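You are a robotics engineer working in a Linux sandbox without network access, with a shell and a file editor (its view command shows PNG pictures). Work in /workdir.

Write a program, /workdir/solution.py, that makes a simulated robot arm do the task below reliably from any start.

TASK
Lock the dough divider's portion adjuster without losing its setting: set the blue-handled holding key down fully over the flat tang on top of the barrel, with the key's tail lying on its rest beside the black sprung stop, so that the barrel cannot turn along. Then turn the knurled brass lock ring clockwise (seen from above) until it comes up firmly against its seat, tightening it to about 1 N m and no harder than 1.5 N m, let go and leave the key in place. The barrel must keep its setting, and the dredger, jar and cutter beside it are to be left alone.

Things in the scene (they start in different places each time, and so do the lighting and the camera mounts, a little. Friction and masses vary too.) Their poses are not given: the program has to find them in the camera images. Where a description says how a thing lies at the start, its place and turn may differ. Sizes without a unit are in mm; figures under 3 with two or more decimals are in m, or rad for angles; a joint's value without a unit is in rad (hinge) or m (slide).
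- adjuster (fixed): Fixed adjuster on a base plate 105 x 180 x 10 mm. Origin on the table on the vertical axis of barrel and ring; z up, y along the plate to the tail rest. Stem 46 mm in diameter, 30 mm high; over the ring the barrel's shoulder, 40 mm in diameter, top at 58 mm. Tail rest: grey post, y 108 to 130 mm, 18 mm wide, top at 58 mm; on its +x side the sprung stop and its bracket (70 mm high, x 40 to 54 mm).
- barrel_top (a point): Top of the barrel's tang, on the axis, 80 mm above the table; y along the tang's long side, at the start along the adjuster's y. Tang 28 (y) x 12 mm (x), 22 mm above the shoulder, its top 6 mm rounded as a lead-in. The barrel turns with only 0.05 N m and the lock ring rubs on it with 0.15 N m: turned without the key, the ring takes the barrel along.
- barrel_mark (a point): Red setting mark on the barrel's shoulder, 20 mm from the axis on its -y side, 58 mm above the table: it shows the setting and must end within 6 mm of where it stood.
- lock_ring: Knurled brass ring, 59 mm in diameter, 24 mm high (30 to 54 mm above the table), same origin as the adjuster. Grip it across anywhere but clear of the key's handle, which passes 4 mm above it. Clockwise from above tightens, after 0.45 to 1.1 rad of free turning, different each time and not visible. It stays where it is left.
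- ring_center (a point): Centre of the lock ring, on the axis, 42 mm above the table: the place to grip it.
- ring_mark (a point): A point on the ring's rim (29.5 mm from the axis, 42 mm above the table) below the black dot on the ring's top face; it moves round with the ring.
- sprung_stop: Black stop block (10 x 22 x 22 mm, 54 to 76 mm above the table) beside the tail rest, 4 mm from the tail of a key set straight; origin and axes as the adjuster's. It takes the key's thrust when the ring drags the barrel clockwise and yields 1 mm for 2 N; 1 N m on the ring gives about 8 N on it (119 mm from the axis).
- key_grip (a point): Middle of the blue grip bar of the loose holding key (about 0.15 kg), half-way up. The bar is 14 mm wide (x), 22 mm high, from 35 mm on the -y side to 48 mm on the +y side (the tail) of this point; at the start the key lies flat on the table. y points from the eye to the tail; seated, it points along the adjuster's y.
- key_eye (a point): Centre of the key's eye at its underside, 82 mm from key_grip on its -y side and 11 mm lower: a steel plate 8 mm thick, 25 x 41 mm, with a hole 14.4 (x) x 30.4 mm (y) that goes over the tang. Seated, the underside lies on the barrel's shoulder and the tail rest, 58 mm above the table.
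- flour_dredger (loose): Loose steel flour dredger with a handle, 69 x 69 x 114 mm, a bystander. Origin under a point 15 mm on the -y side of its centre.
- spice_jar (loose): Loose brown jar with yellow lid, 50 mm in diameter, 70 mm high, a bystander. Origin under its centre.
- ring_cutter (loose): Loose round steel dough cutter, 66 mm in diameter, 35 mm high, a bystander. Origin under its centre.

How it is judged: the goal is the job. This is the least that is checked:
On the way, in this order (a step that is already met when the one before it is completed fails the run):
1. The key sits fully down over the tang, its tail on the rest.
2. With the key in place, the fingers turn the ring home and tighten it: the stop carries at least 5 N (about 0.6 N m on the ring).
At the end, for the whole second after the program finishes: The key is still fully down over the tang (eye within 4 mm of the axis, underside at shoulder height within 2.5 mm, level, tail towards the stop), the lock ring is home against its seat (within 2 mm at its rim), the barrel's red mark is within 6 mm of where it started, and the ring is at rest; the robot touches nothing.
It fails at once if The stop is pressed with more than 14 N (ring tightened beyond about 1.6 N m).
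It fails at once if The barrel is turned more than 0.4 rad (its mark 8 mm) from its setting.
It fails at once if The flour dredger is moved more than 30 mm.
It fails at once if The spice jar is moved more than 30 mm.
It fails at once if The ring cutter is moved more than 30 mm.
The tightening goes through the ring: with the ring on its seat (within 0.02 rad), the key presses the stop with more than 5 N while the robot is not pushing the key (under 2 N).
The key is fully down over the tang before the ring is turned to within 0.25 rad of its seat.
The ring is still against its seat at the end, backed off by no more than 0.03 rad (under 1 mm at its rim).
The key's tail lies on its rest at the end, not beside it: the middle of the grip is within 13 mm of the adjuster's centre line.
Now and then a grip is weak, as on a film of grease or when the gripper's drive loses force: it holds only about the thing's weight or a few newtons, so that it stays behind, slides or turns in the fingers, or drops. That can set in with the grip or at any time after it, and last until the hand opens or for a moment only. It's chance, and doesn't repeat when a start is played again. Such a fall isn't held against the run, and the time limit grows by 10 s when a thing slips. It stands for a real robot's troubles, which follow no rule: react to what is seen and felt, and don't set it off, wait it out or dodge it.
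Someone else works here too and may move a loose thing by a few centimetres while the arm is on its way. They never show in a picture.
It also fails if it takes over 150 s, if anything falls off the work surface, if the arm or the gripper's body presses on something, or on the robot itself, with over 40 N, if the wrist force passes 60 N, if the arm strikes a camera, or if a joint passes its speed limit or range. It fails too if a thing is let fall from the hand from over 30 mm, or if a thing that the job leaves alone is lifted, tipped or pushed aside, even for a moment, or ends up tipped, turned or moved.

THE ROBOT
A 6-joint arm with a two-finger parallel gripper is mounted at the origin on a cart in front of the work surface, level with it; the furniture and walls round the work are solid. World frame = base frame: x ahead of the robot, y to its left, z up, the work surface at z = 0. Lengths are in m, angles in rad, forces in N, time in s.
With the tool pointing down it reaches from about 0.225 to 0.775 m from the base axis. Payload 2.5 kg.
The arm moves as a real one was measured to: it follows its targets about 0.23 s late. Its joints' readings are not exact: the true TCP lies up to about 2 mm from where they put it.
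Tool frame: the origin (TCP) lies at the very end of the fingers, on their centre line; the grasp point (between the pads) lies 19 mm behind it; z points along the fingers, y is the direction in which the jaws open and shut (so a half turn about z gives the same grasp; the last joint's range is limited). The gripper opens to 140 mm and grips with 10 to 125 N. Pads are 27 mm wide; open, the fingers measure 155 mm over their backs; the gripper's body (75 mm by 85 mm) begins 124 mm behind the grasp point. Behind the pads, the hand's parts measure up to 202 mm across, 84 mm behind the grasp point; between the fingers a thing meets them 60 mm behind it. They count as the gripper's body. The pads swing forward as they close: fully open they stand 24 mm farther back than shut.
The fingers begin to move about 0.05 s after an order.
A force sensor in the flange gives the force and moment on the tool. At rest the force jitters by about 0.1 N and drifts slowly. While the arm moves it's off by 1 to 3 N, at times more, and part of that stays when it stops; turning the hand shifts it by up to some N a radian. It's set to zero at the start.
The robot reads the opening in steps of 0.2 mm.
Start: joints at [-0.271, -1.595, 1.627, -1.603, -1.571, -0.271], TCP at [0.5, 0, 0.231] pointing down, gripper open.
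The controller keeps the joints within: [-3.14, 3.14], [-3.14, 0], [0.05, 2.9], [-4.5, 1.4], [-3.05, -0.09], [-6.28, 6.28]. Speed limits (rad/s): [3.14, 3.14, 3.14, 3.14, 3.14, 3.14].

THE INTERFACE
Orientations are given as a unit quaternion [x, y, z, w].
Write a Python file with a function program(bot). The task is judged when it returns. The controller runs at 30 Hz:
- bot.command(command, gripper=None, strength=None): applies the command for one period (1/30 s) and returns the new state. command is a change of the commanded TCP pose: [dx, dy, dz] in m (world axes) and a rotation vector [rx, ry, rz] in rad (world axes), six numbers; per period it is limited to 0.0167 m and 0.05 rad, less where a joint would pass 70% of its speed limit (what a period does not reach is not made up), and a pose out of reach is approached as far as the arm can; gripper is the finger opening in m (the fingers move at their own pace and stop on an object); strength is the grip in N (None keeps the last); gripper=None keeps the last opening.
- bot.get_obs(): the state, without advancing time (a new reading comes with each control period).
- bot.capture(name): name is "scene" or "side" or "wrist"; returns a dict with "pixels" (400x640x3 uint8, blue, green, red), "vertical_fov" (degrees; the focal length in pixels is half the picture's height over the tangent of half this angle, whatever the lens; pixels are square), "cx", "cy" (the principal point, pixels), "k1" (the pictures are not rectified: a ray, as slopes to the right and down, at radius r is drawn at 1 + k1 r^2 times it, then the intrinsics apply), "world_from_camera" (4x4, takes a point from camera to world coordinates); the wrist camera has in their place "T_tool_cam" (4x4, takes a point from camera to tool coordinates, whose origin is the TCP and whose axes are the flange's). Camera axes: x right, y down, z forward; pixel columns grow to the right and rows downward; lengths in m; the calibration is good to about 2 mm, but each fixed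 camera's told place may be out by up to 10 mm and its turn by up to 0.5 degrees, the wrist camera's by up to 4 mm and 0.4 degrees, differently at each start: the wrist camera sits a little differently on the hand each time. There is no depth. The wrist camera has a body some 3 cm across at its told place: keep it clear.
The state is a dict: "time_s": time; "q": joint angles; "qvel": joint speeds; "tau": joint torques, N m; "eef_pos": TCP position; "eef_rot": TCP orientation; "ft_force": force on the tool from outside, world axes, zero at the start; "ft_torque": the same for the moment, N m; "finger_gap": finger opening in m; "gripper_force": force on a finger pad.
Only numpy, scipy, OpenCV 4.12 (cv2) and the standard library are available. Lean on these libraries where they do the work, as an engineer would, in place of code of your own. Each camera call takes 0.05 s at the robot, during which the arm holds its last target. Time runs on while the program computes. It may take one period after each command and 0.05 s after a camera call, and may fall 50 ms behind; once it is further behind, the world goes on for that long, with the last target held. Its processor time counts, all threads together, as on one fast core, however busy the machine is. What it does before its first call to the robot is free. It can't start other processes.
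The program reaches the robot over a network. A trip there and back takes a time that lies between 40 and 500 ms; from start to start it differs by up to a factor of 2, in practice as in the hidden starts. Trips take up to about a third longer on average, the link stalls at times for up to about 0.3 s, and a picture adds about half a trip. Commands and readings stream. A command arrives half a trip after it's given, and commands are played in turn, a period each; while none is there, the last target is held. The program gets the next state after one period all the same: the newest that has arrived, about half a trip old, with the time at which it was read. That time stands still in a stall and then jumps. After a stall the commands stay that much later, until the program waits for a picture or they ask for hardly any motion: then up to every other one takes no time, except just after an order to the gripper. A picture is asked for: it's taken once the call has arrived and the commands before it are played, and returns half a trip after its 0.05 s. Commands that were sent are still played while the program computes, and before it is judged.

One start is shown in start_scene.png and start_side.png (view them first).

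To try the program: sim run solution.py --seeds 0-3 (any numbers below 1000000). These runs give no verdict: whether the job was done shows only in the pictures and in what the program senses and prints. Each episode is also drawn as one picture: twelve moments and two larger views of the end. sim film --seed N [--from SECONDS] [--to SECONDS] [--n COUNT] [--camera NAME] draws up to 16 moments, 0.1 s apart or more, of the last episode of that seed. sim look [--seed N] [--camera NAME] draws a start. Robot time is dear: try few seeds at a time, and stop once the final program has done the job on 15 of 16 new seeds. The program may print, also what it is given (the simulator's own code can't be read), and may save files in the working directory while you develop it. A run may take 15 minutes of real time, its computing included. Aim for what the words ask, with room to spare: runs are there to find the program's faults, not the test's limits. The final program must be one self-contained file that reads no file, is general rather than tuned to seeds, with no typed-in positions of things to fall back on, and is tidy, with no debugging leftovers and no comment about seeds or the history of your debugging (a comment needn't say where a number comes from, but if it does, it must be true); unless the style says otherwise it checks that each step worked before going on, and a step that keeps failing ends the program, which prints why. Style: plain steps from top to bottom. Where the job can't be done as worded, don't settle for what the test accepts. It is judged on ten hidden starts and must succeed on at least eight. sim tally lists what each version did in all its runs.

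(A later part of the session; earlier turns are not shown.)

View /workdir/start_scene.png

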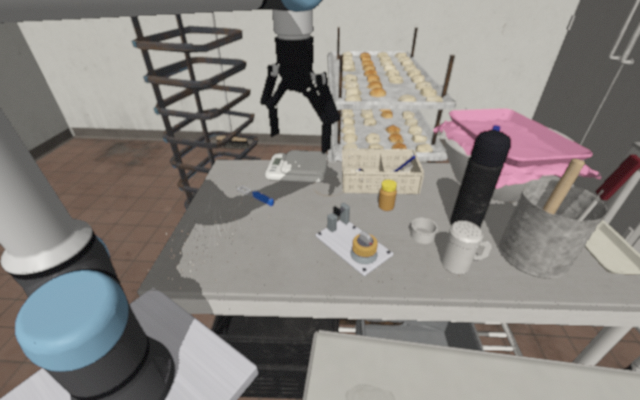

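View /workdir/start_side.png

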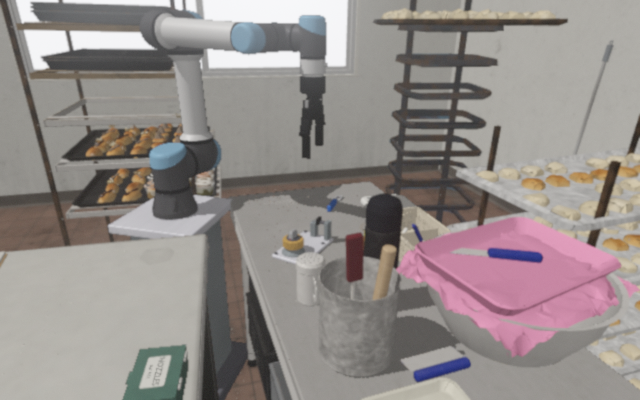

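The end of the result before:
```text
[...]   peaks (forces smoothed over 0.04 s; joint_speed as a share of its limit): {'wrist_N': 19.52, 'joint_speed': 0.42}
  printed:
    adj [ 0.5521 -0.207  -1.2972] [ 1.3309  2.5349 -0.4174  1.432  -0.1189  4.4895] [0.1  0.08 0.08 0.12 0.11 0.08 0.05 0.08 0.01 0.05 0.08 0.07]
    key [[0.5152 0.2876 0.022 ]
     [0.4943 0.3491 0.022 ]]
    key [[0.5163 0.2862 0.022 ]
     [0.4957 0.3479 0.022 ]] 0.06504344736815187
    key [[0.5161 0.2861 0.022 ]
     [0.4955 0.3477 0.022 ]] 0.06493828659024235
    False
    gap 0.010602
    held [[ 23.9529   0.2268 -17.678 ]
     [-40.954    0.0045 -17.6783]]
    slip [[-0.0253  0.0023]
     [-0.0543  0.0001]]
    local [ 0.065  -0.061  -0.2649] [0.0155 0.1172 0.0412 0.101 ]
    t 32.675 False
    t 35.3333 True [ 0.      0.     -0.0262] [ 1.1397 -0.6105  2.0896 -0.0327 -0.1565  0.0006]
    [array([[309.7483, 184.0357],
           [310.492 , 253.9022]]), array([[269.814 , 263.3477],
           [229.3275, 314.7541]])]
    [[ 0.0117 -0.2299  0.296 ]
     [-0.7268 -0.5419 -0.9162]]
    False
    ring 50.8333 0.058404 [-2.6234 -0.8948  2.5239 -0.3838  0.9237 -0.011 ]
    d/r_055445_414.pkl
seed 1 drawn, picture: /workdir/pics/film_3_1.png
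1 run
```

```bash
cd /workdir; cat > plot.py <<'E'
import pickle,sys,numpy as np,cv2
from scipy.spatial.transform import Rotation as R
log,pics=pickle.load(open(sys.argv[1],'rb')); t0,t1,n=float(sys.argv[2]),float(sys.argv[3]),int(sys.argv[4])
np.set_printoptions(precision=2,suppress=True,linewidth=200)
cy=np.cumsum([c[5] for c,_,_ in log])
for i,(c,k,o) in enumerate(log):
    if t0<o['time_s']<t1 and (i%n==0 or k):
        x=R.from_quat(o['eef_rot']).apply([1,0,0])
        print('%.2f cmd %.4f yaw %.4f'%(o['time_s'],cy[i],np.arctan2(x[1],x[0])),o['eef_pos']*1e3,o['ft_force'],o['ft_torque'][:2],'Mz %.3f'%o['ft_torque'][2],'%.4f %.1f'%(o['finger_gap'],o['gripper_force']),k or '')
E
python3 plot.py d/r_055445_414.pkl 49 90 8; python3 plot.py d/r_055445_414.pkl 31.5 36.5 4
```

View /workdir/pics/film_3_1.png

```text
49.02 cmd -0.6172 yaw -0.6172 [ 552.1  -207.     73.31] [-1.33 -1.16  0.6 ] [-0.01 -0.  ] Mz -0.035 0.0800 0.0 
49.28 cmd -0.6172 yaw -0.6172 [ 552.11 -207.     62.99] [-1.79 -0.38  0.44] [-0.01  0.01] Mz -0.023 0.0800 0.0 
49.52 cmd -0.6172 yaw -0.6172 [ 552.1  -207.01   53.44] [-1.4  -1.01  0.62] [-0.01  0.01] Mz -0.019 0.0800 0.0 
49.80 cmd -0.6172 yaw -0.6172 [ 552.1  -207.     42.56] [-1.31 -0.65  0.39] [-0.02  0.  ] Mz -0.028 0.0800 0.0 
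50.08 cmd -0.6172 yaw -0.6172 [ 552.1  -207.     31.76] [-1.52 -0.17  0.42] [-0.01  0.  ] Mz -0.028 0.0800 0.0 
50.31 cmd -0.6172 yaw -0.6172 [ 552.05 -206.96   25.19] [-1.64 -0.41  0.51] [-0.01  0.  ] Mz -0.029 0.0800 0.0 
50.59 cmd -0.6172 yaw -0.6172 [ 552.07 -206.98   23.21] [-1.82 -1.03  1.32] [-0.02 -0.01] Mz -0.033 0.0800 0.0 
50.87 cmd -0.6172 yaw -0.6172 [ 552.07 -206.98   23.02] [-1.47 -0.72  1.43] [-0.02 -0.  ] Mz -0.030 0.0800 0.0 {'gripper': 0.0, 'strength': 10}
51.13 cmd -0.6172 yaw -0.6172 [ 552.07 -206.98   22.99] [-1.59 -0.7   1.44] [-0.03 -0.01] Mz -0.033 0.0800 0.0 
51.40 cmd -0.6172 yaw -0.6172 [ 552.08 -206.97   23.  ] [-1.42 -0.69  1.45] [-0.02 -0.  ] Mz -0.033 0.0800 0.0 
51.63 cmd -0.6172 yaw -0.6174 [ 551.91 -207.3    23.16] [-4.3  -1.74  3.66] [-0.41  0.92] Mz -0.039 0.0584 12.7 
51.88 cmd -0.6172 yaw -0.6174 [ 551.92 -207.29   23.15] [-4.28 -1.58  3.96] [-0.41  0.91] Mz -0.036 0.0584 12.7 
52.21 cmd -0.6472 yaw -0.6174 [ 551.91 -207.28   23.16] [-4.31 -1.68  3.66] [-0.4   0.92] Mz -0.032 0.0584 12.7 
52.46 cmd -0.6679 yaw -0.6174 [ 551.9  -207.27   23.16] [-4.26 -1.94  3.98] [-0.4   0.92] Mz -0.039 0.0584 12.7 
52.67 cmd -0.6680 yaw -0.6187 [ 551.9  -207.3    23.15] [-4.17 -2.02  3.67] [-0.42  0.92] Mz 0.012 0.0584 12.7 
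53.01 cmd -0.6877 yaw -0.6513 [ 551.92 -207.28   23.16] [-4.87 -1.35  3.87] [-0.41  0.94] Mz 0.019 0.0584 12.7 
53.27 cmd -0.7109 yaw -0.6658 [ 551.89 -207.27   23.15] [-4.53 -1.36  3.75] [-0.43  0.94] Mz 0.016 0.0584 12.7 
53.50 cmd -0.7157 yaw -0.6684 [ 551.9  -207.29   23.16] [-4.72 -1.24  3.43] [-0.42  0.94] Mz 0.019 0.0584 12.7 
53.82 cmd -0.7397 yaw -0.6950 [ 551.9  -207.29   23.16] [-4.64 -1.46  3.55] [-0.43  0.95] Mz 0.011 0.0584 12.7 
54.07 cmd -0.7570 yaw -0.7104 [ 551.91 -207.29   23.15] [-4.75 -1.54  3.37] [-0.44  0.96] Mz 0.028 0.0584 12.7 
54.33 cmd -0.7648 yaw -0.7203 [ 551.9  -207.3    23.17] [-4.53 -1.48  3.62] [-0.44  0.96] Mz 0.036 0.0584 12.7 
54.62 cmd -0.7780 yaw -0.7401 [ 551.9  -207.29   23.16] [-5.05 -1.96  3.37] [-0.44  0.97] Mz 0.042 0.0584 12.7 
54.88 cmd -0.7965 yaw -0.7548 [ 551.9  -207.31   23.16] [-4.6  -1.73  3.24] [-0.45  0.99] Mz 0.115 0.0584 12.7 
55.12 cmd -0.8056 yaw -0.7643 [ 551.89 -207.31   23.14] [-4.83 -1.39  3.38] [-0.46  0.98] Mz 0.116 0.0584 12.7 
55.39 cmd -0.8212 yaw -0.7811 [ 551.89 -207.3    23.16] [-4.97 -1.03  3.31] [-0.46  1.  ] Mz 0.119 0.0584 12.7 
55.67 cmd -0.8373 yaw -0.7961 [ 551.9  -207.3    23.16] [-5.04 -0.99  3.43] [-0.46  1.  ] Mz 0.114 0.0584 12.7 
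55.95 cmd -0.8484 yaw -0.8072 [ 551.89 -207.3    23.17] [-4.84 -1.23  3.41] [-0.46  1.01] Mz 0.108 0.0584 12.7 
56.20 cmd -0.8624 yaw -0.8219 [ 551.9  -207.3    23.17] [-5.16 -0.7   3.78] [-0.47  1.02] Mz 0.098 0.0584 12.7 
56.48 cmd -0.8788 yaw -0.8374 [ 551.88 -207.3    23.16] [-5.02 -1.52  3.43] [-0.46  1.01] Mz 0.118 0.0584 12.7 
56.74 cmd -0.8900 yaw -0.8487 [ 551.9  -207.31   23.16] [-4.85 -0.93  3.52] [-0.47  1.02] Mz 0.112 0.0584 12.7 
56.94 cmd -0.9010 yaw -0.8594 [ 551.89 -207.3    23.16] [-5.38 -1.51  4.07] [-0.48  1.03] Mz 0.106 0.0584 12.7 
57.24 cmd -0.9181 yaw -0.8765 [ 551.88 -207.3    23.14] [-5.43 -1.21  3.13] [-0.47  1.04] Mz 0.111 0.0584 12.7 
57.52 cmd -0.9307 yaw -0.8891 [ 551.89 -207.3    23.16] [-5.43 -0.79  3.65] [-0.47  1.04] Mz 0.109 0.0584 12.7 
57.80 cmd -0.9449 yaw -0.9043 [ 551.87 -207.3    23.16] [-4.84 -0.9   3.85] [-0.47  1.04] Mz 0.114 0.0584 12.7 
58.04 cmd -0.9586 yaw -0.9168 [ 551.88 -207.31   23.16] [-5.8  -0.75  3.84] [-0.48  1.05] Mz 0.100 0.0584 12.7 
58.31 cmd -0.9711 yaw -0.9292 [ 551.89 -207.3    23.15] [-5.55 -0.87  3.26] [-0.48  1.06] Mz 0.110 0.0584 12.7 
58.62 cmd -0.9863 yaw -0.9448 [ 551.87 -207.29   23.14] [-5.32 -1.3   3.47] [-0.48  1.06] Mz 0.106 0.0584 12.7 
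58.87 cmd -0.9994 yaw -0.9583 [ 551.88 -207.31   23.16] [-5.35 -1.18  3.22] [-0.48  1.07] Mz 0.108 0.0584 12.7 
59.13 cmd -1.0125 yaw -0.9710 [ 551.87 -207.31   23.15] [-5.3  -1.45  3.46] [-0.48  1.08] Mz 0.096 0.0584 12.7 
59.38 cmd -1.0260 yaw -0.9845 [ 551.88 -207.31   23.17] [-6.05 -1.48  3.74] [-0.49  1.08] Mz 0.109 0.0584 12.7 
59.67 cmd -1.0410 yaw -0.9997 [ 551.86 -207.32   23.17] [-5.17 -0.89  3.39] [-0.48  1.09] Mz 0.104 0.0584 12.7 
59.92 cmd -1.0533 yaw -1.0121 [ 551.88 -207.32   23.17] [-5.08 -1.56  3.49] [-0.48  1.1 ] Mz 0.109 0.0584 12.7 
60.21 cmd -1.0702 yaw -1.0281 [ 551.86 -207.29   23.15] [-6.05 -1.69  3.22] [-0.49  1.1 ] Mz 0.092 0.0584 12.7 
60.48 cmd -1.0843 yaw -1.0425 [ 551.87 -207.31   23.15] [-6.25 -1.96  3.17] [-0.49  1.12] Mz 0.096 0.0584 12.7 
60.65 cmd -1.0932 yaw -1.0509 [ 551.86 -207.31   23.14] [-5.98 -1.3   3.32] [-0.48  1.11] Mz 0.101 0.0584 12.7 
61.00 cmd -1.1132 yaw -1.0706 [ 551.86 -207.32   23.15] [-5.96 -1.3   3.83] [-0.49  1.12] Mz 0.100 0.0584 12.7 
61.26 cmd -1.1263 yaw -1.0838 [ 551.86 -207.32   23.15] [-6.19 -1.52  3.82] [-0.48  1.14] Mz 0.090 0.0584 12.7 
61.53 cmd -1.1373 yaw -1.0958 [ 551.87 -207.31   23.16] [-6.41 -2.02  3.77] [-0.49  1.14] Mz 0.097 0.0584 12.7 
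61.82 cmd -1.1550 yaw -1.1133 [ 551.86 -207.32   23.15] [-5.76 -1.58  3.87] [-0.49  1.14] Mz 0.095 0.0584 12.7 
62.06 cmd -1.1686 yaw -1.1261 [ 551.84 -207.31   23.14] [-6.1  -1.7   3.61] [-0.5   1.16] Mz 0.090 0.0584 12.7 
62.35 cmd -1.1828 yaw -1.1411 [ 551.86 -207.33   23.16] [-5.93 -1.18  3.75] [-0.48  1.17] Mz 0.101 0.0584 12.7 
62.59 cmd -1.1964 yaw -1.1536 [ 551.85 -207.33   23.16] [-5.81 -1.78  3.78] [-0.48  1.17] Mz 0.103 0.0584 12.7 
62.84 cmd -1.2067 yaw -1.1653 [ 551.85 -207.3    23.15] [-5.5  -1.41  3.23] [-0.48  1.17] Mz 0.107 0.0584 12.7 
63.14 cmd -1.2237 yaw -1.1824 [ 551.84 -207.31   23.14] [-5.71 -1.15  3.4 ] [-0.48  1.18] Mz 0.097 0.0584 12.7 
63.40 cmd -1.2371 yaw -1.1955 [ 551.85 -207.31   23.17] [-5.91 -1.42  3.47] [-0.48  1.19] Mz 0.091 0.0584 12.7 
63.66 cmd -1.2500 yaw -1.2071 [ 551.85 -207.32   23.17] [-6.14 -1.46  3.68] [-0.48  1.19] Mz 0.096 0.0584 12.7 
63.93 cmd -1.2656 yaw -1.2231 [ 551.86 -207.32   23.17] [-5.94 -0.57  3.48] [-0.48  1.2 ] Mz 0.102 0.0584 12.7 
64.13 cmd -1.2758 yaw -1.2334 [ 551.85 -207.31   23.16] [-5.91 -1.14  4.04] [-0.48  1.21] Mz 0.097 0.0584 12.7 
64.38 cmd -1.2876 yaw -1.2452 [ 551.85 -207.33   23.17] [-6.47 -1.47  4.56] [-0.49  1.22] Mz 0.090 0.0584 12.7 
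64.74 cmd -1.3065 yaw -1.2643 [ 551.84 -207.32   23.17] [-6.2  -0.93  4.47] [-0.49  1.22] Mz 0.093 0.0584 12.7 
64.98 cmd -1.3194 yaw -1.2765 [ 551.83 -207.32   23.15] [-6.12 -1.04  4.4 ] [-0.48  1.24] Mz 0.089 0.0584 12.7 
65.28 cmd -1.3328 yaw -1.2910 [ 551.85 -207.31   23.16] [-6.32 -1.14  4.02] [-0.48  1.24] Mz 0.092 0.0584 12.7 
65.54 cmd -1.3491 yaw -1.3072 [ 551.84 -207.32   23.16] [-6.68 -0.6   4.07] [-0.47  1.26] Mz 0.083 0.0584 12.7 
65.77 cmd -1.3615 yaw -1.3182 [ 551.84 -207.31   23.16] [-7.12 -0.71  4.45] [-0.47  1.26] Mz 0.083 0.0584 12.7 
66.08 cmd -1.3773 yaw -1.3353 [ 551.84 -207.32   23.16] [-6.75 -1.6   4.12] [-0.47  1.27] Mz 0.087 0.0584 12.7 
66.34 cmd -1.3924 yaw -1.3501 [ 551.83 -207.31   23.14] [-6.79 -1.09  4.62] [-0.47  1.28] Mz 0.082 0.0584 12.7 
66.60 cmd -1.4043 yaw -1.3613 [ 551.82 -207.32   23.15] [-6.9  -0.9   4.09] [-0.46  1.28] Mz 0.079 0.0584 12.7 
66.85 cmd -1.4178 yaw -1.3752 [ 551.82 -207.31   23.15] [-7.04 -0.92  3.81] [-0.46  1.29] Mz 0.080 0.0584 12.7 
67.14 cmd -1.4312 yaw -1.3908 [ 551.83 -207.33   23.16] [-6.99 -0.72  4.4 ] [-0.46  1.3 ] Mz 0.083 0.0584 12.7 
67.39 cmd -1.4453 yaw -1.4024 [ 551.81 -207.32   23.14] [-7.01 -1.29  4.21] [-0.46  1.31] Mz 0.080 0.0584 12.7 
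67.64 cmd -1.4569 yaw -1.4140 [ 551.83 -207.32   23.16] [-7.34 -0.8   3.94] [-0.47  1.31] Mz 0.079 0.0584 12.7 
67.95 cmd -1.4706 yaw -1.4310 [ 551.82 -207.32   23.14] [-6.94 -0.96  4.33] [-0.46  1.32] Mz 0.089 0.0584 12.7 
68.22 cmd -1.4864 yaw -1.4440 [ 551.82 -207.32   23.15] [-6.18 -0.53  4.47] [-0.45  1.34] Mz 0.089 0.0584 12.7 
68.47 cmd -1.4992 yaw -1.4568 [ 551.8  -207.32   23.14] [-6.46 -0.83  4.11] [-0.45  1.34] Mz 0.082 0.0584 12.7 
68.74 cmd -1.5141 yaw -1.4717 [ 551.8  -207.33   23.14] [-7.1  -0.83  4.35] [-0.44  1.34] Mz 0.083 0.0584 12.7 
69.00 cmd -1.5285 yaw -1.4856 [ 551.8  -207.31   23.15] [-7.35 -0.69  4.52] [-0.44  1.36] Mz 0.078 0.0584 12.7 
69.28 cmd -1.5422 yaw -1.4991 [ 551.81 -207.31   23.14] [-7.66 -1.43  4.88] [-0.45  1.36] Mz 0.081 0.0584 12.7 
69.54 cmd -1.5562 yaw -1.5135 [ 551.8  -207.32   23.15] [-7.61 -0.52  4.73] [-0.44  1.37] Mz 0.076 0.0584 12.7 
69.82 cmd -1.5711 yaw -1.5286 [ 551.81 -207.32   23.16] [-7.51 -0.63  4.13] [-0.43  1.37] Mz 0.083 0.0584 12.7 
70.06 cmd -1.5819 yaw -1.5406 [ 551.81 -207.32   23.16] [-6.94 -0.84  4.3 ] [-0.43  1.39] Mz 0.074 0.0584 12.7 
70.35 cmd -1.5957 yaw -1.5558 [ 551.82 -207.31   23.17] [-7.64 -1.09  4.17] [-0.42  1.4 ] Mz 0.078 0.0584 12.7 
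70.61 cmd -1.6127 yaw -1.5698 [ 551.79 -207.31   23.15] [-7.16 -0.53  4.24] [-0.41  1.4 ] Mz 0.082 0.0584 12.7 
70.87 cmd -1.6246 yaw -1.5822 [ 551.8  -207.31   23.15] [-6.83 -0.49  4.02] [-0.41  1.4 ] Mz 0.080 0.0584 12.7 
71.15 cmd -1.6420 yaw -1.5992 [ 551.8  -207.31   23.16] [-7.4  -0.96  4.32] [-0.4   1.41] Mz 0.082 0.0584 12.7 
71.39 cmd -1.6556 yaw -1.6123 [ 551.8  -207.31   23.17] [-7.1  -0.69  4.38] [-0.39  1.42] Mz 0.075 0.0584 12.7 
71.66 cmd -1.6676 yaw -1.6246 [ 551.79 -207.34   23.15] [-6.58 -0.51  4.45] [-0.39  1.42] Mz 0.084 0.0584 12.7 
71.95 cmd -1.6829 yaw -1.6398 [ 551.78 -207.32   23.14] [-7.03  0.01  4.56] [-0.38  1.44] Mz 0.085 0.0584 12.7 
72.12 cmd -1.6918 yaw -1.6490 [ 551.79 -207.3    23.13] [-6.93 -0.38  4.91] [-0.39  1.44] Mz 0.081 0.0584 12.7 
72.48 cmd -1.7019 yaw -1.6663 [ 551.78 -207.31   23.15] [-7.65  0.05  5.13] [-0.42  1.47] Mz 0.247 0.0584 12.8 
72.73 cmd -1.7071 yaw -1.6796 [ 551.79 -207.31   23.16] [-7.24 -0.49  5.13] [-0.43  1.5 ] Mz 0.411 0.0584 12.8 
73.02 cmd -1.7120 yaw -1.6927 [ 551.77 -207.31   23.14] [-7.58 -0.46  4.71] [-0.48  1.52] Mz 0.572 0.0584 12.8 
73.28 cmd -1.7156 yaw -1.7010 [ 551.78 -207.33   23.16] [-8.32 -1.25  4.54] [-0.54  1.52] Mz 0.586 0.0584 12.7 
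73.54 cmd -1.7229 yaw -1.7064 [ 551.78 -207.45   23.18] [-8.51 -1.35  4.05] [-0.8   1.47] Mz 0.633 0.0584 12.7 
73.82 cmd -1.7253 yaw -1.7110 [ 551.78 -207.57   23.2 ] [-8.59 -2.25  3.9 ] [-1.04  1.45] Mz 0.661 0.0584 12.7 
74.08 cmd -1.7311 yaw -1.7174 [ 551.76 -207.68   23.22] [-8.97 -2.86  3.97] [-1.34  1.46] Mz 0.682 0.0584 12.7 
74.34 cmd -1.7356 yaw -1.7223 [ 551.74 -207.76   23.21] [-8.9  -3.39  3.31] [-1.51  1.46] Mz 0.704 0.0584 12.7 
74.61 cmd -1.7433 yaw -1.7264 [ 551.74 -207.8    23.21] [-8.46 -3.61  3.36] [-1.54  1.45] Mz 0.700 0.0584 12.7 
74.88 cmd -1.7477 yaw -1.7317 [ 551.77 -207.7    23.21] [-8.41 -2.81  3.38] [-1.37  1.38] Mz 0.727 0.0584 12.7 
75.13 cmd -1.7517 yaw -1.7363 [ 551.78 -207.62   23.2 ] [-8.2  -2.32  3.71] [-1.17  1.35] Mz 0.691 0.0584 12.7 
75.42 cmd -1.7605 yaw -1.7441 [ 551.76 -207.68   23.18] [-8.25 -2.99  3.12] [-1.31  1.32] Mz 0.605 0.0584 12.6 
75.66 cmd -1.7644 yaw -1.7473 [ 551.77 -207.61   23.17] [-8.23 -2.07  3.19] [-1.17  1.29] Mz 0.628 0.0584 12.7 
75.94 cmd -1.7674 yaw -1.7516 [ 551.78 -207.51   23.15] [-7.95 -1.7   3.77] [-0.96  1.26] Mz 0.649 0.0584 12.7 
77.00 cmd -1.7690 yaw -1.7684 [ 551.78 -207.47   23.12] [-7.77 -1.75  2.87] [-0.94  1.26] Mz 0.710 0.0584 12.7 {'strength': 45}
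77.11 cmd -1.7690 yaw -1.7685 [ 551.78 -207.49   23.14] [-8.21 -1.5   3.05] [-0.96  1.28] Mz 0.728 0.0584 12.7 
77.33 cmd -1.7690 yaw -1.7685 [ 551.79 -207.48   23.13] [-8.17 -1.9   3.12] [-0.95  1.28] Mz 0.728 0.0584 12.7 
77.55 cmd -1.7690 yaw -1.7686 [ 551.8  -207.5    23.38] [-10.05  -0.89   7.8 ] [-0.63  1.93] Mz 0.712 0.0569 47.6 
77.88 cmd -1.7690 yaw -1.7685 [ 551.8  -207.5    23.38] [-9.89 -0.72  7.76] [-0.61  1.95] Mz 0.713 0.0569 47.6 
78.17 cmd -1.7690 yaw -1.7685 [ 551.81 -207.5    23.38] [-10.37  -0.93   7.74] [-0.61  1.95] Mz 0.709 0.0569 47.6 
78.43 cmd -1.7690 yaw -1.7685 [ 551.8  -207.49   23.37] [-9.87 -0.94  7.64] [-0.61  1.94] Mz 0.717 0.0569 47.6 
78.70 cmd -1.7814 yaw -1.7686 [ 551.79 -207.5    23.37] [-10.22  -0.98   7.69] [-0.61  1.94] Mz 0.712 0.0569 47.6 
78.96 cmd -1.7816 yaw -1.7685 [ 551.81 -207.5    23.39] [-10.45  -0.75   7.89] [-0.61  1.94] Mz 0.716 0.0569 47.6 
79.22 cmd -1.7816 yaw -1.7721 [ 551.8  -207.5    23.38] [-10.53  -0.88   7.21] [-0.62  1.96] Mz 0.814 0.0569 47.6 
79.47 cmd -1.7822 yaw -1.7794 [ 551.79 -207.5    23.37] [-10.    -0.9    7.37] [-0.63  1.97] Mz 0.911 0.0569 47.6 
79.78 cmd -1.7847 yaw -1.7809 [ 551.8  -207.51   23.38] [-10.07  -0.75   7.45] [-0.63  1.98] Mz 0.907 0.0569 47.6 
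80.04 cmd -1.7847 yaw -1.7811 [ 551.79 -207.5    23.37] [-10.15  -0.81   7.62] [-0.64  1.98] Mz 0.910 0.0569 47.6 
80.28 cmd -1.7847 yaw -1.7820 [ 551.79 -207.51   23.39] [-9.99 -0.62  7.81] [-0.64  1.98] Mz 0.931 0.0569 47.6 
80.57 cmd -1.7847 yaw -1.7837 [ 551.8  -207.5    23.37] [-10.22  -0.93   7.53] [-0.63  1.98] Mz 0.965 0.0569 47.6 
80.81 cmd -1.7847 yaw -1.7840 [ 551.8  -207.5    23.38] [-10.06  -0.9    7.64] [-0.64  1.98] Mz 0.966 0.0569 47.6 
81.09 cmd -1.7847 yaw -1.7840 [ 551.79 -207.5    23.37] [-10.1   -0.78   7.5 ] [-0.64  1.98] Mz 0.960 0.0569 47.6 
81.35 cmd -1.7847 yaw -1.7840 [ 551.79 -207.51   23.38] [-10.22  -0.59   7.39] [-0.64  1.99] Mz 0.958 0.0569 47.6 
81.58 cmd -1.7847 yaw -1.7841 [ 551.82 -207.51   23.39] [-9.91 -0.99  7.59] [-0.64  1.99] Mz 0.960 0.0569 47.6 
81.84 cmd -1.7847 yaw -1.7840 [ 551.8  -207.5    23.38] [-10.06  -0.69   7.56] [-0.64  1.99] Mz 0.970 0.0569 47.6 
82.17 cmd -1.7847 yaw -1.7840 [ 551.8  -207.48   23.37] [-10.23  -0.79   7.49] [-0.64  1.98] Mz 0.965 0.0569 47.6 
82.42 cmd -1.7847 yaw -1.7840 [ 551.8  -207.5    23.38] [-9.92 -0.63  7.59] [-0.63  1.98] Mz 0.964 0.0569 47.6 
83.52 cmd -1.7639 yaw -1.7840 [ 551.8  -207.5    23.38] [-10.12  -0.99   7.22] [-0.64  1.98] Mz 0.959 0.0569 47.6 
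83.77 cmd -1.7347 yaw -1.7840 [ 551.79 -207.49   23.37] [-10.03  -0.42   7.43] [-0.64  1.98] Mz 0.966 0.0569 47.6 
84.03 cmd -1.7347 yaw -1.7840 [ 551.8  -207.49   23.39] [-9.8  -0.76  7.47] [-0.64  1.99] Mz 0.970 0.0569 47.6 
84.30 cmd -1.7347 yaw -1.7689 [ 551.81 -207.51   23.39] [-9.84 -0.51  7.15] [-0.59  1.91] Mz 0.551 0.0569 47.6 
84.59 cmd -1.7347 yaw -1.7395 [ 551.83 -207.5    23.39] [-9.87 -0.51  7.24] [-0.52  1.85] Mz 0.198 0.0569 47.6 
84.87 cmd -1.7347 yaw -1.7353 [ 551.81 -207.51   23.38] [-10.02  -0.3    7.4 ] [-0.51  1.84] Mz 0.159 0.0569 47.6 
85.13 cmd -1.7347 yaw -1.7348 [ 551.81 -207.5    23.38] [-9.65 -0.19  7.46] [-0.51  1.84] Mz 0.156 0.0569 47.6 {'gripper': 0.08}
85.41 cmd -1.7347 yaw -1.7348 [ 551.83 -207.51   23.39] [-9.4  -0.3   7.19] [-0.51  1.84] Mz 0.156 0.0569 47.6 
85.59 cmd -1.7347 yaw -1.7348 [ 551.81 -207.5    23.37] [-9.45 -0.24  7.34] [-0.51  1.84] Mz 0.152 0.0569 47.6 
85.95 cmd -1.7347 yaw -1.7347 [ 552.09 -206.98   23.01] [-4.9   1.23  0.46] [0.   0.03] Mz -0.084 0.0800 0.0 
86.22 cmd -1.7347 yaw -1.7347 [ 552.07 -206.99   23.  ] [-4.42  1.13  0.3 ] [0.   0.03] Mz -0.078 0.0800 0.0 
86.49 cmd -1.7347 yaw -1.7347 [ 552.07 -206.96   23.01] [-4.73  1.25  0.13] [-0.    0.03] Mz -0.078 0.0800 0.0 
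86.76 cmd -1.7347 yaw -1.7347 [ 551.96 -206.91   32.91] [-4.53  0.89 -1.31] [0.01 0.01] Mz -0.072 0.0800 0.0 
86.99 cmd -1.7347 yaw -1.7346 [ 552.44 -207.22   68.66] [-3.55  0.75 -0.13] [0.01 0.02] Mz -0.081 0.0800 0.0 
87.26 cmd -1.7347 yaw -1.7347 [ 552.63 -207.34  111.14] [-3.7   1.77  0.31] [-0.    0.03] Mz -0.081 0.0800 0.0 
87.53 cmd -1.7347 yaw -1.7346 [ 552.19 -207.04  123.5 ] [-4.04  1.5   0.5 ] [0.01 0.02] Mz -0.077 0.0800 0.0 
87.81 cmd -1.6949 yaw -1.7347 [ 552.1  -206.99  124.88] [-4.67  1.8   0.73] [0.01 0.02] Mz -0.073 0.0800 0.0 
88.03 cmd -1.4404 yaw -1.7347 [ 552.09 -207.    125.  ] [-4.55  1.66  0.23] [0.   0.03] Mz -0.083 0.0800 0.0 
88.27 cmd -1.2972 yaw -1.7347 [ 552.08 -207.    125.  ] [-4.43  1.63  0.09] [0.   0.02] Mz -0.071 0.0800 0.0 
88.61 cmd -1.2972 yaw -1.6538 [ 548.18 -192.89  124.96] [-3.84 -0.    0.91] [-0.11 -0.  ] Mz -0.083 0.0800 0.0 
88.87 cmd -1.2972 yaw -1.4515 [ 538.39 -156.95  125.13] [-4.17  0.49  0.82] [0.05 0.03] Mz -0.054 0.0800 0.0 
89.16 cmd -1.2972 yaw -1.3164 [ 531.53 -133.19  125.14] [-3.96  0.23  0.42] [0.02 0.03] Mz -0.059 0.0800 0.0 
89.37 cmd -1.2972 yaw -1.3005 [ 530.65 -130.49  125.03] [-3.09  0.36  0.89] [-0.    0.01] Mz -0.051 0.0800 0.0 
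31.58 cmd -1.2937 yaw -1.2972 [ 530.37 -129.89   99.87] [-3.64  0.99 -1.36] [0.02 0.02] Mz -0.068 0.0106 60.8 
31.72 cmd -1.2937 yaw -1.2972 [ 530.37 -129.91   99.87] [-3.72  0.86 -1.51] [0.02 0.03] Mz -0.056 0.0106 60.8 
31.82 cmd -1.2937 yaw -1.2972 [ 530.38 -129.9    99.85] [-3.82  0.96 -1.23] [0.02 0.02] Mz -0.061 0.0106 60.8 
31.98 cmd -1.2937 yaw -1.2967 [ 530.47 -129.93   98.27] [-3.55  0.96 -0.95] [0.01 0.02] Mz -0.071 0.0106 60.8 
32.11 cmd -1.2937 yaw -1.2955 [ 530.51 -129.92   94.36] [-3.73  0.16 -1.53] [0.01 0.02] Mz -0.061 0.0106 60.8 
32.22 cmd -1.2937 yaw -1.2947 [ 530.49 -129.91   91.37] [-4.3  -0.18 -1.03] [0.01 0.02] Mz -0.062 0.0106 60.8 
32.38 cmd -1.2937 yaw -1.2940 [ 530.52 -129.92   89.12] [-3.54  0.84 -1.04] [0.01 0.03] Mz -0.059 0.0106 60.8 
32.52 cmd -1.2937 yaw -1.2938 [ 530.57 -129.94   88.48] [-4.08  0.45 -0.75] [-0.01  0.02] Mz -0.065 0.0106 60.8 
32.64 cmd -1.2937 yaw -1.2937 [ 530.56 -129.93   88.29] [-3.79  0.54 -0.74] [-0.    0.02] Mz -0.063 0.0106 60.8 
32.73 cmd -1.2937 yaw -1.2937 [ 530.56 -129.93   88.24] [-4.17 -0.08 -0.83] [-0.    0.02] Mz -0.071 0.0106 60.8 
32.89 cmd -1.2937 yaw -1.2937 [ 530.56 -129.93   88.21] [-3.92  0.39 -0.46] [-0.    0.02] Mz -0.073 0.0106 60.8 
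33.01 cmd -1.2937 yaw -1.2937 [ 530.57 -129.93   88.21] [-4.02  0.44 -0.7 ] [0.   0.02] Mz -0.069 0.0106 60.8 
33.15 cmd -1.2937 yaw -1.2937 [ 530.58 -129.93   88.21] [-3.99  0.15 -0.41] [-0.    0.02] Mz -0.068 0.0106 60.8 
33.32 cmd -1.2937 yaw -1.2937 [ 530.57 -129.94   88.21] [-3.95  0.33 -0.95] [-0.    0.02] Mz -0.061 0.0106 60.8 
33.43 cmd -1.2937 yaw -1.2937 [ 530.58 -129.93   88.05] [-4.19  0.31 -0.44] [0.01 0.02] Mz -0.066 0.0106 60.8 
33.58 cmd -1.2937 yaw -1.2937 [ 530.59 -129.95   87.32] [-4.25  0.12 -0.61] [0.01 0.02] Mz -0.069 0.0106 60.8 
33.71 cmd -1.2937 yaw -1.2937 [ 530.59 -129.94   86.04] [-3.58  0.85 -1.04] [0.01 0.03] Mz -0.054 0.0106 60.8 
33.82 cmd -1.2937 yaw -1.2937 [ 530.59 -129.94   84.67] [-3.45  0.47 -1.12] [0.01 0.03] Mz -0.069 0.0106 60.8 
33.97 cmd -1.2937 yaw -1.2937 [ 530.57 -129.95   82.89] [-3.47 -0.36 -1.21] [0.01 0.02] Mz -0.062 0.0106 60.8 
34.08 cmd -1.2937 yaw -1.2937 [ 530.56 -129.93   81.5 ] [-3.74  0.18 -1.31] [0.01 0.02] Mz -0.056 0.0106 60.8 
34.22 cmd -1.2937 yaw -1.2937 [ 530.58 -129.92   79.7 ] [-3.97 -0.12 -1.05] [0.   0.02] Mz -0.056 0.0106 60.8 
34.37 cmd -1.2937 yaw -1.2937 [ 530.57 -129.94   77.56] [-3.91 -0.48 -0.64] [0.01 0.02] Mz -0.062 0.0106 60.8 
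34.52 cmd -1.2937 yaw -1.2937 [ 530.57 -129.94   75.39] [-3.29  0.08 -0.52] [0.   0.02] Mz -0.061 0.0106 60.8 
34.64 cmd -1.2937 yaw -1.2937 [ 530.56 -129.93   73.55] [-3.39  0.22 -0.3 ] [0.   0.02] Mz -0.059 0.0106 60.8 
34.70 cmd -1.2937 yaw -1.2937 [ 530.57 -129.93   72.7 ] [-3.81 -0.09 -0.68] [0.01 0.02] Mz -0.064 0.0106 60.8 
34.88 cmd -1.2937 yaw -1.2937 [ 530.57 -129.94   70.01] [-3.52 -0.07 -1.11] [0.01 0.02] Mz -0.060 0.0106 60.8 
35.04 cmd -1.2937 yaw -1.2937 [ 530.56 -129.92   67.73] [-3.5   0.02 -1.21] [0.01 0.02] Mz -0.063 0.0106 60.8 
35.08 cmd -1.2937 yaw -1.2937 [ 530.56 -129.92   67.18] [-3.51  0.01 -0.89] [0.   0.02] Mz -0.059 0.0106 60.8 
35.32 cmd -1.2937 yaw -1.2937 [ 530.56 -129.93   65.23] [-3.52  0.19 -1.06] [0.01 0.02] Mz -0.058 0.0106 60.8 
35.42 cmd -1.2937 yaw -1.2937 [ 530.56 -129.93   64.92] [-3.66  0.12 -0.6 ] [-0.    0.02] Mz -0.065 0.0106 60.8 
35.58 cmd -1.2937 yaw -1.2937 [ 530.57 -129.93   64.77] [-3.9   0.32 -0.71] [-0.    0.02] Mz -0.066 0.0106 60.8 
35.70 cmd -1.2937 yaw -1.2937 [ 530.57 -129.92   64.73] [-3.93  0.1  -0.77] [0.   0.03] Mz -0.069 0.0106 60.8 
35.83 cmd -1.2937 yaw -1.2937 [ 530.56 -129.93   64.7 ] [-4.17  0.5  -0.89] [0.   0.02] Mz -0.067 0.0106 60.8 
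35.95 cmd -1.2937 yaw -1.2937 [ 530.56 -129.92   64.7 ] [-4.16  0.02 -0.83] [0.   0.02] Mz -0.073 0.0106 60.8 
36.10 cmd -1.2937 yaw -1.2937 [ 530.57 -129.94   64.69] [-4.04  0.31 -0.61] [0.   0.02] Mz -0.060 0.0106 60.8 
36.25 cmd -1.2937 yaw -1.2937 [ 530.56 -129.92   64.59] [-4.12  0.16 -0.91] [-0.    0.02] Mz -0.069 0.0106 60.8 
36.31 cmd -1.2937 yaw -1.2937 [ 530.57 -129.93   64.52] [-4.03  0.25 -0.87] [0.   0.03] Mz -0.071 0.0106 60.8 
36.46 cmd -1.2937 yaw -1.2937 [ 530.56 -129.94   64.25] [-4.04  0.02 -0.39] [0.   0.02] Mz -0.069 0.0106 60.8
```

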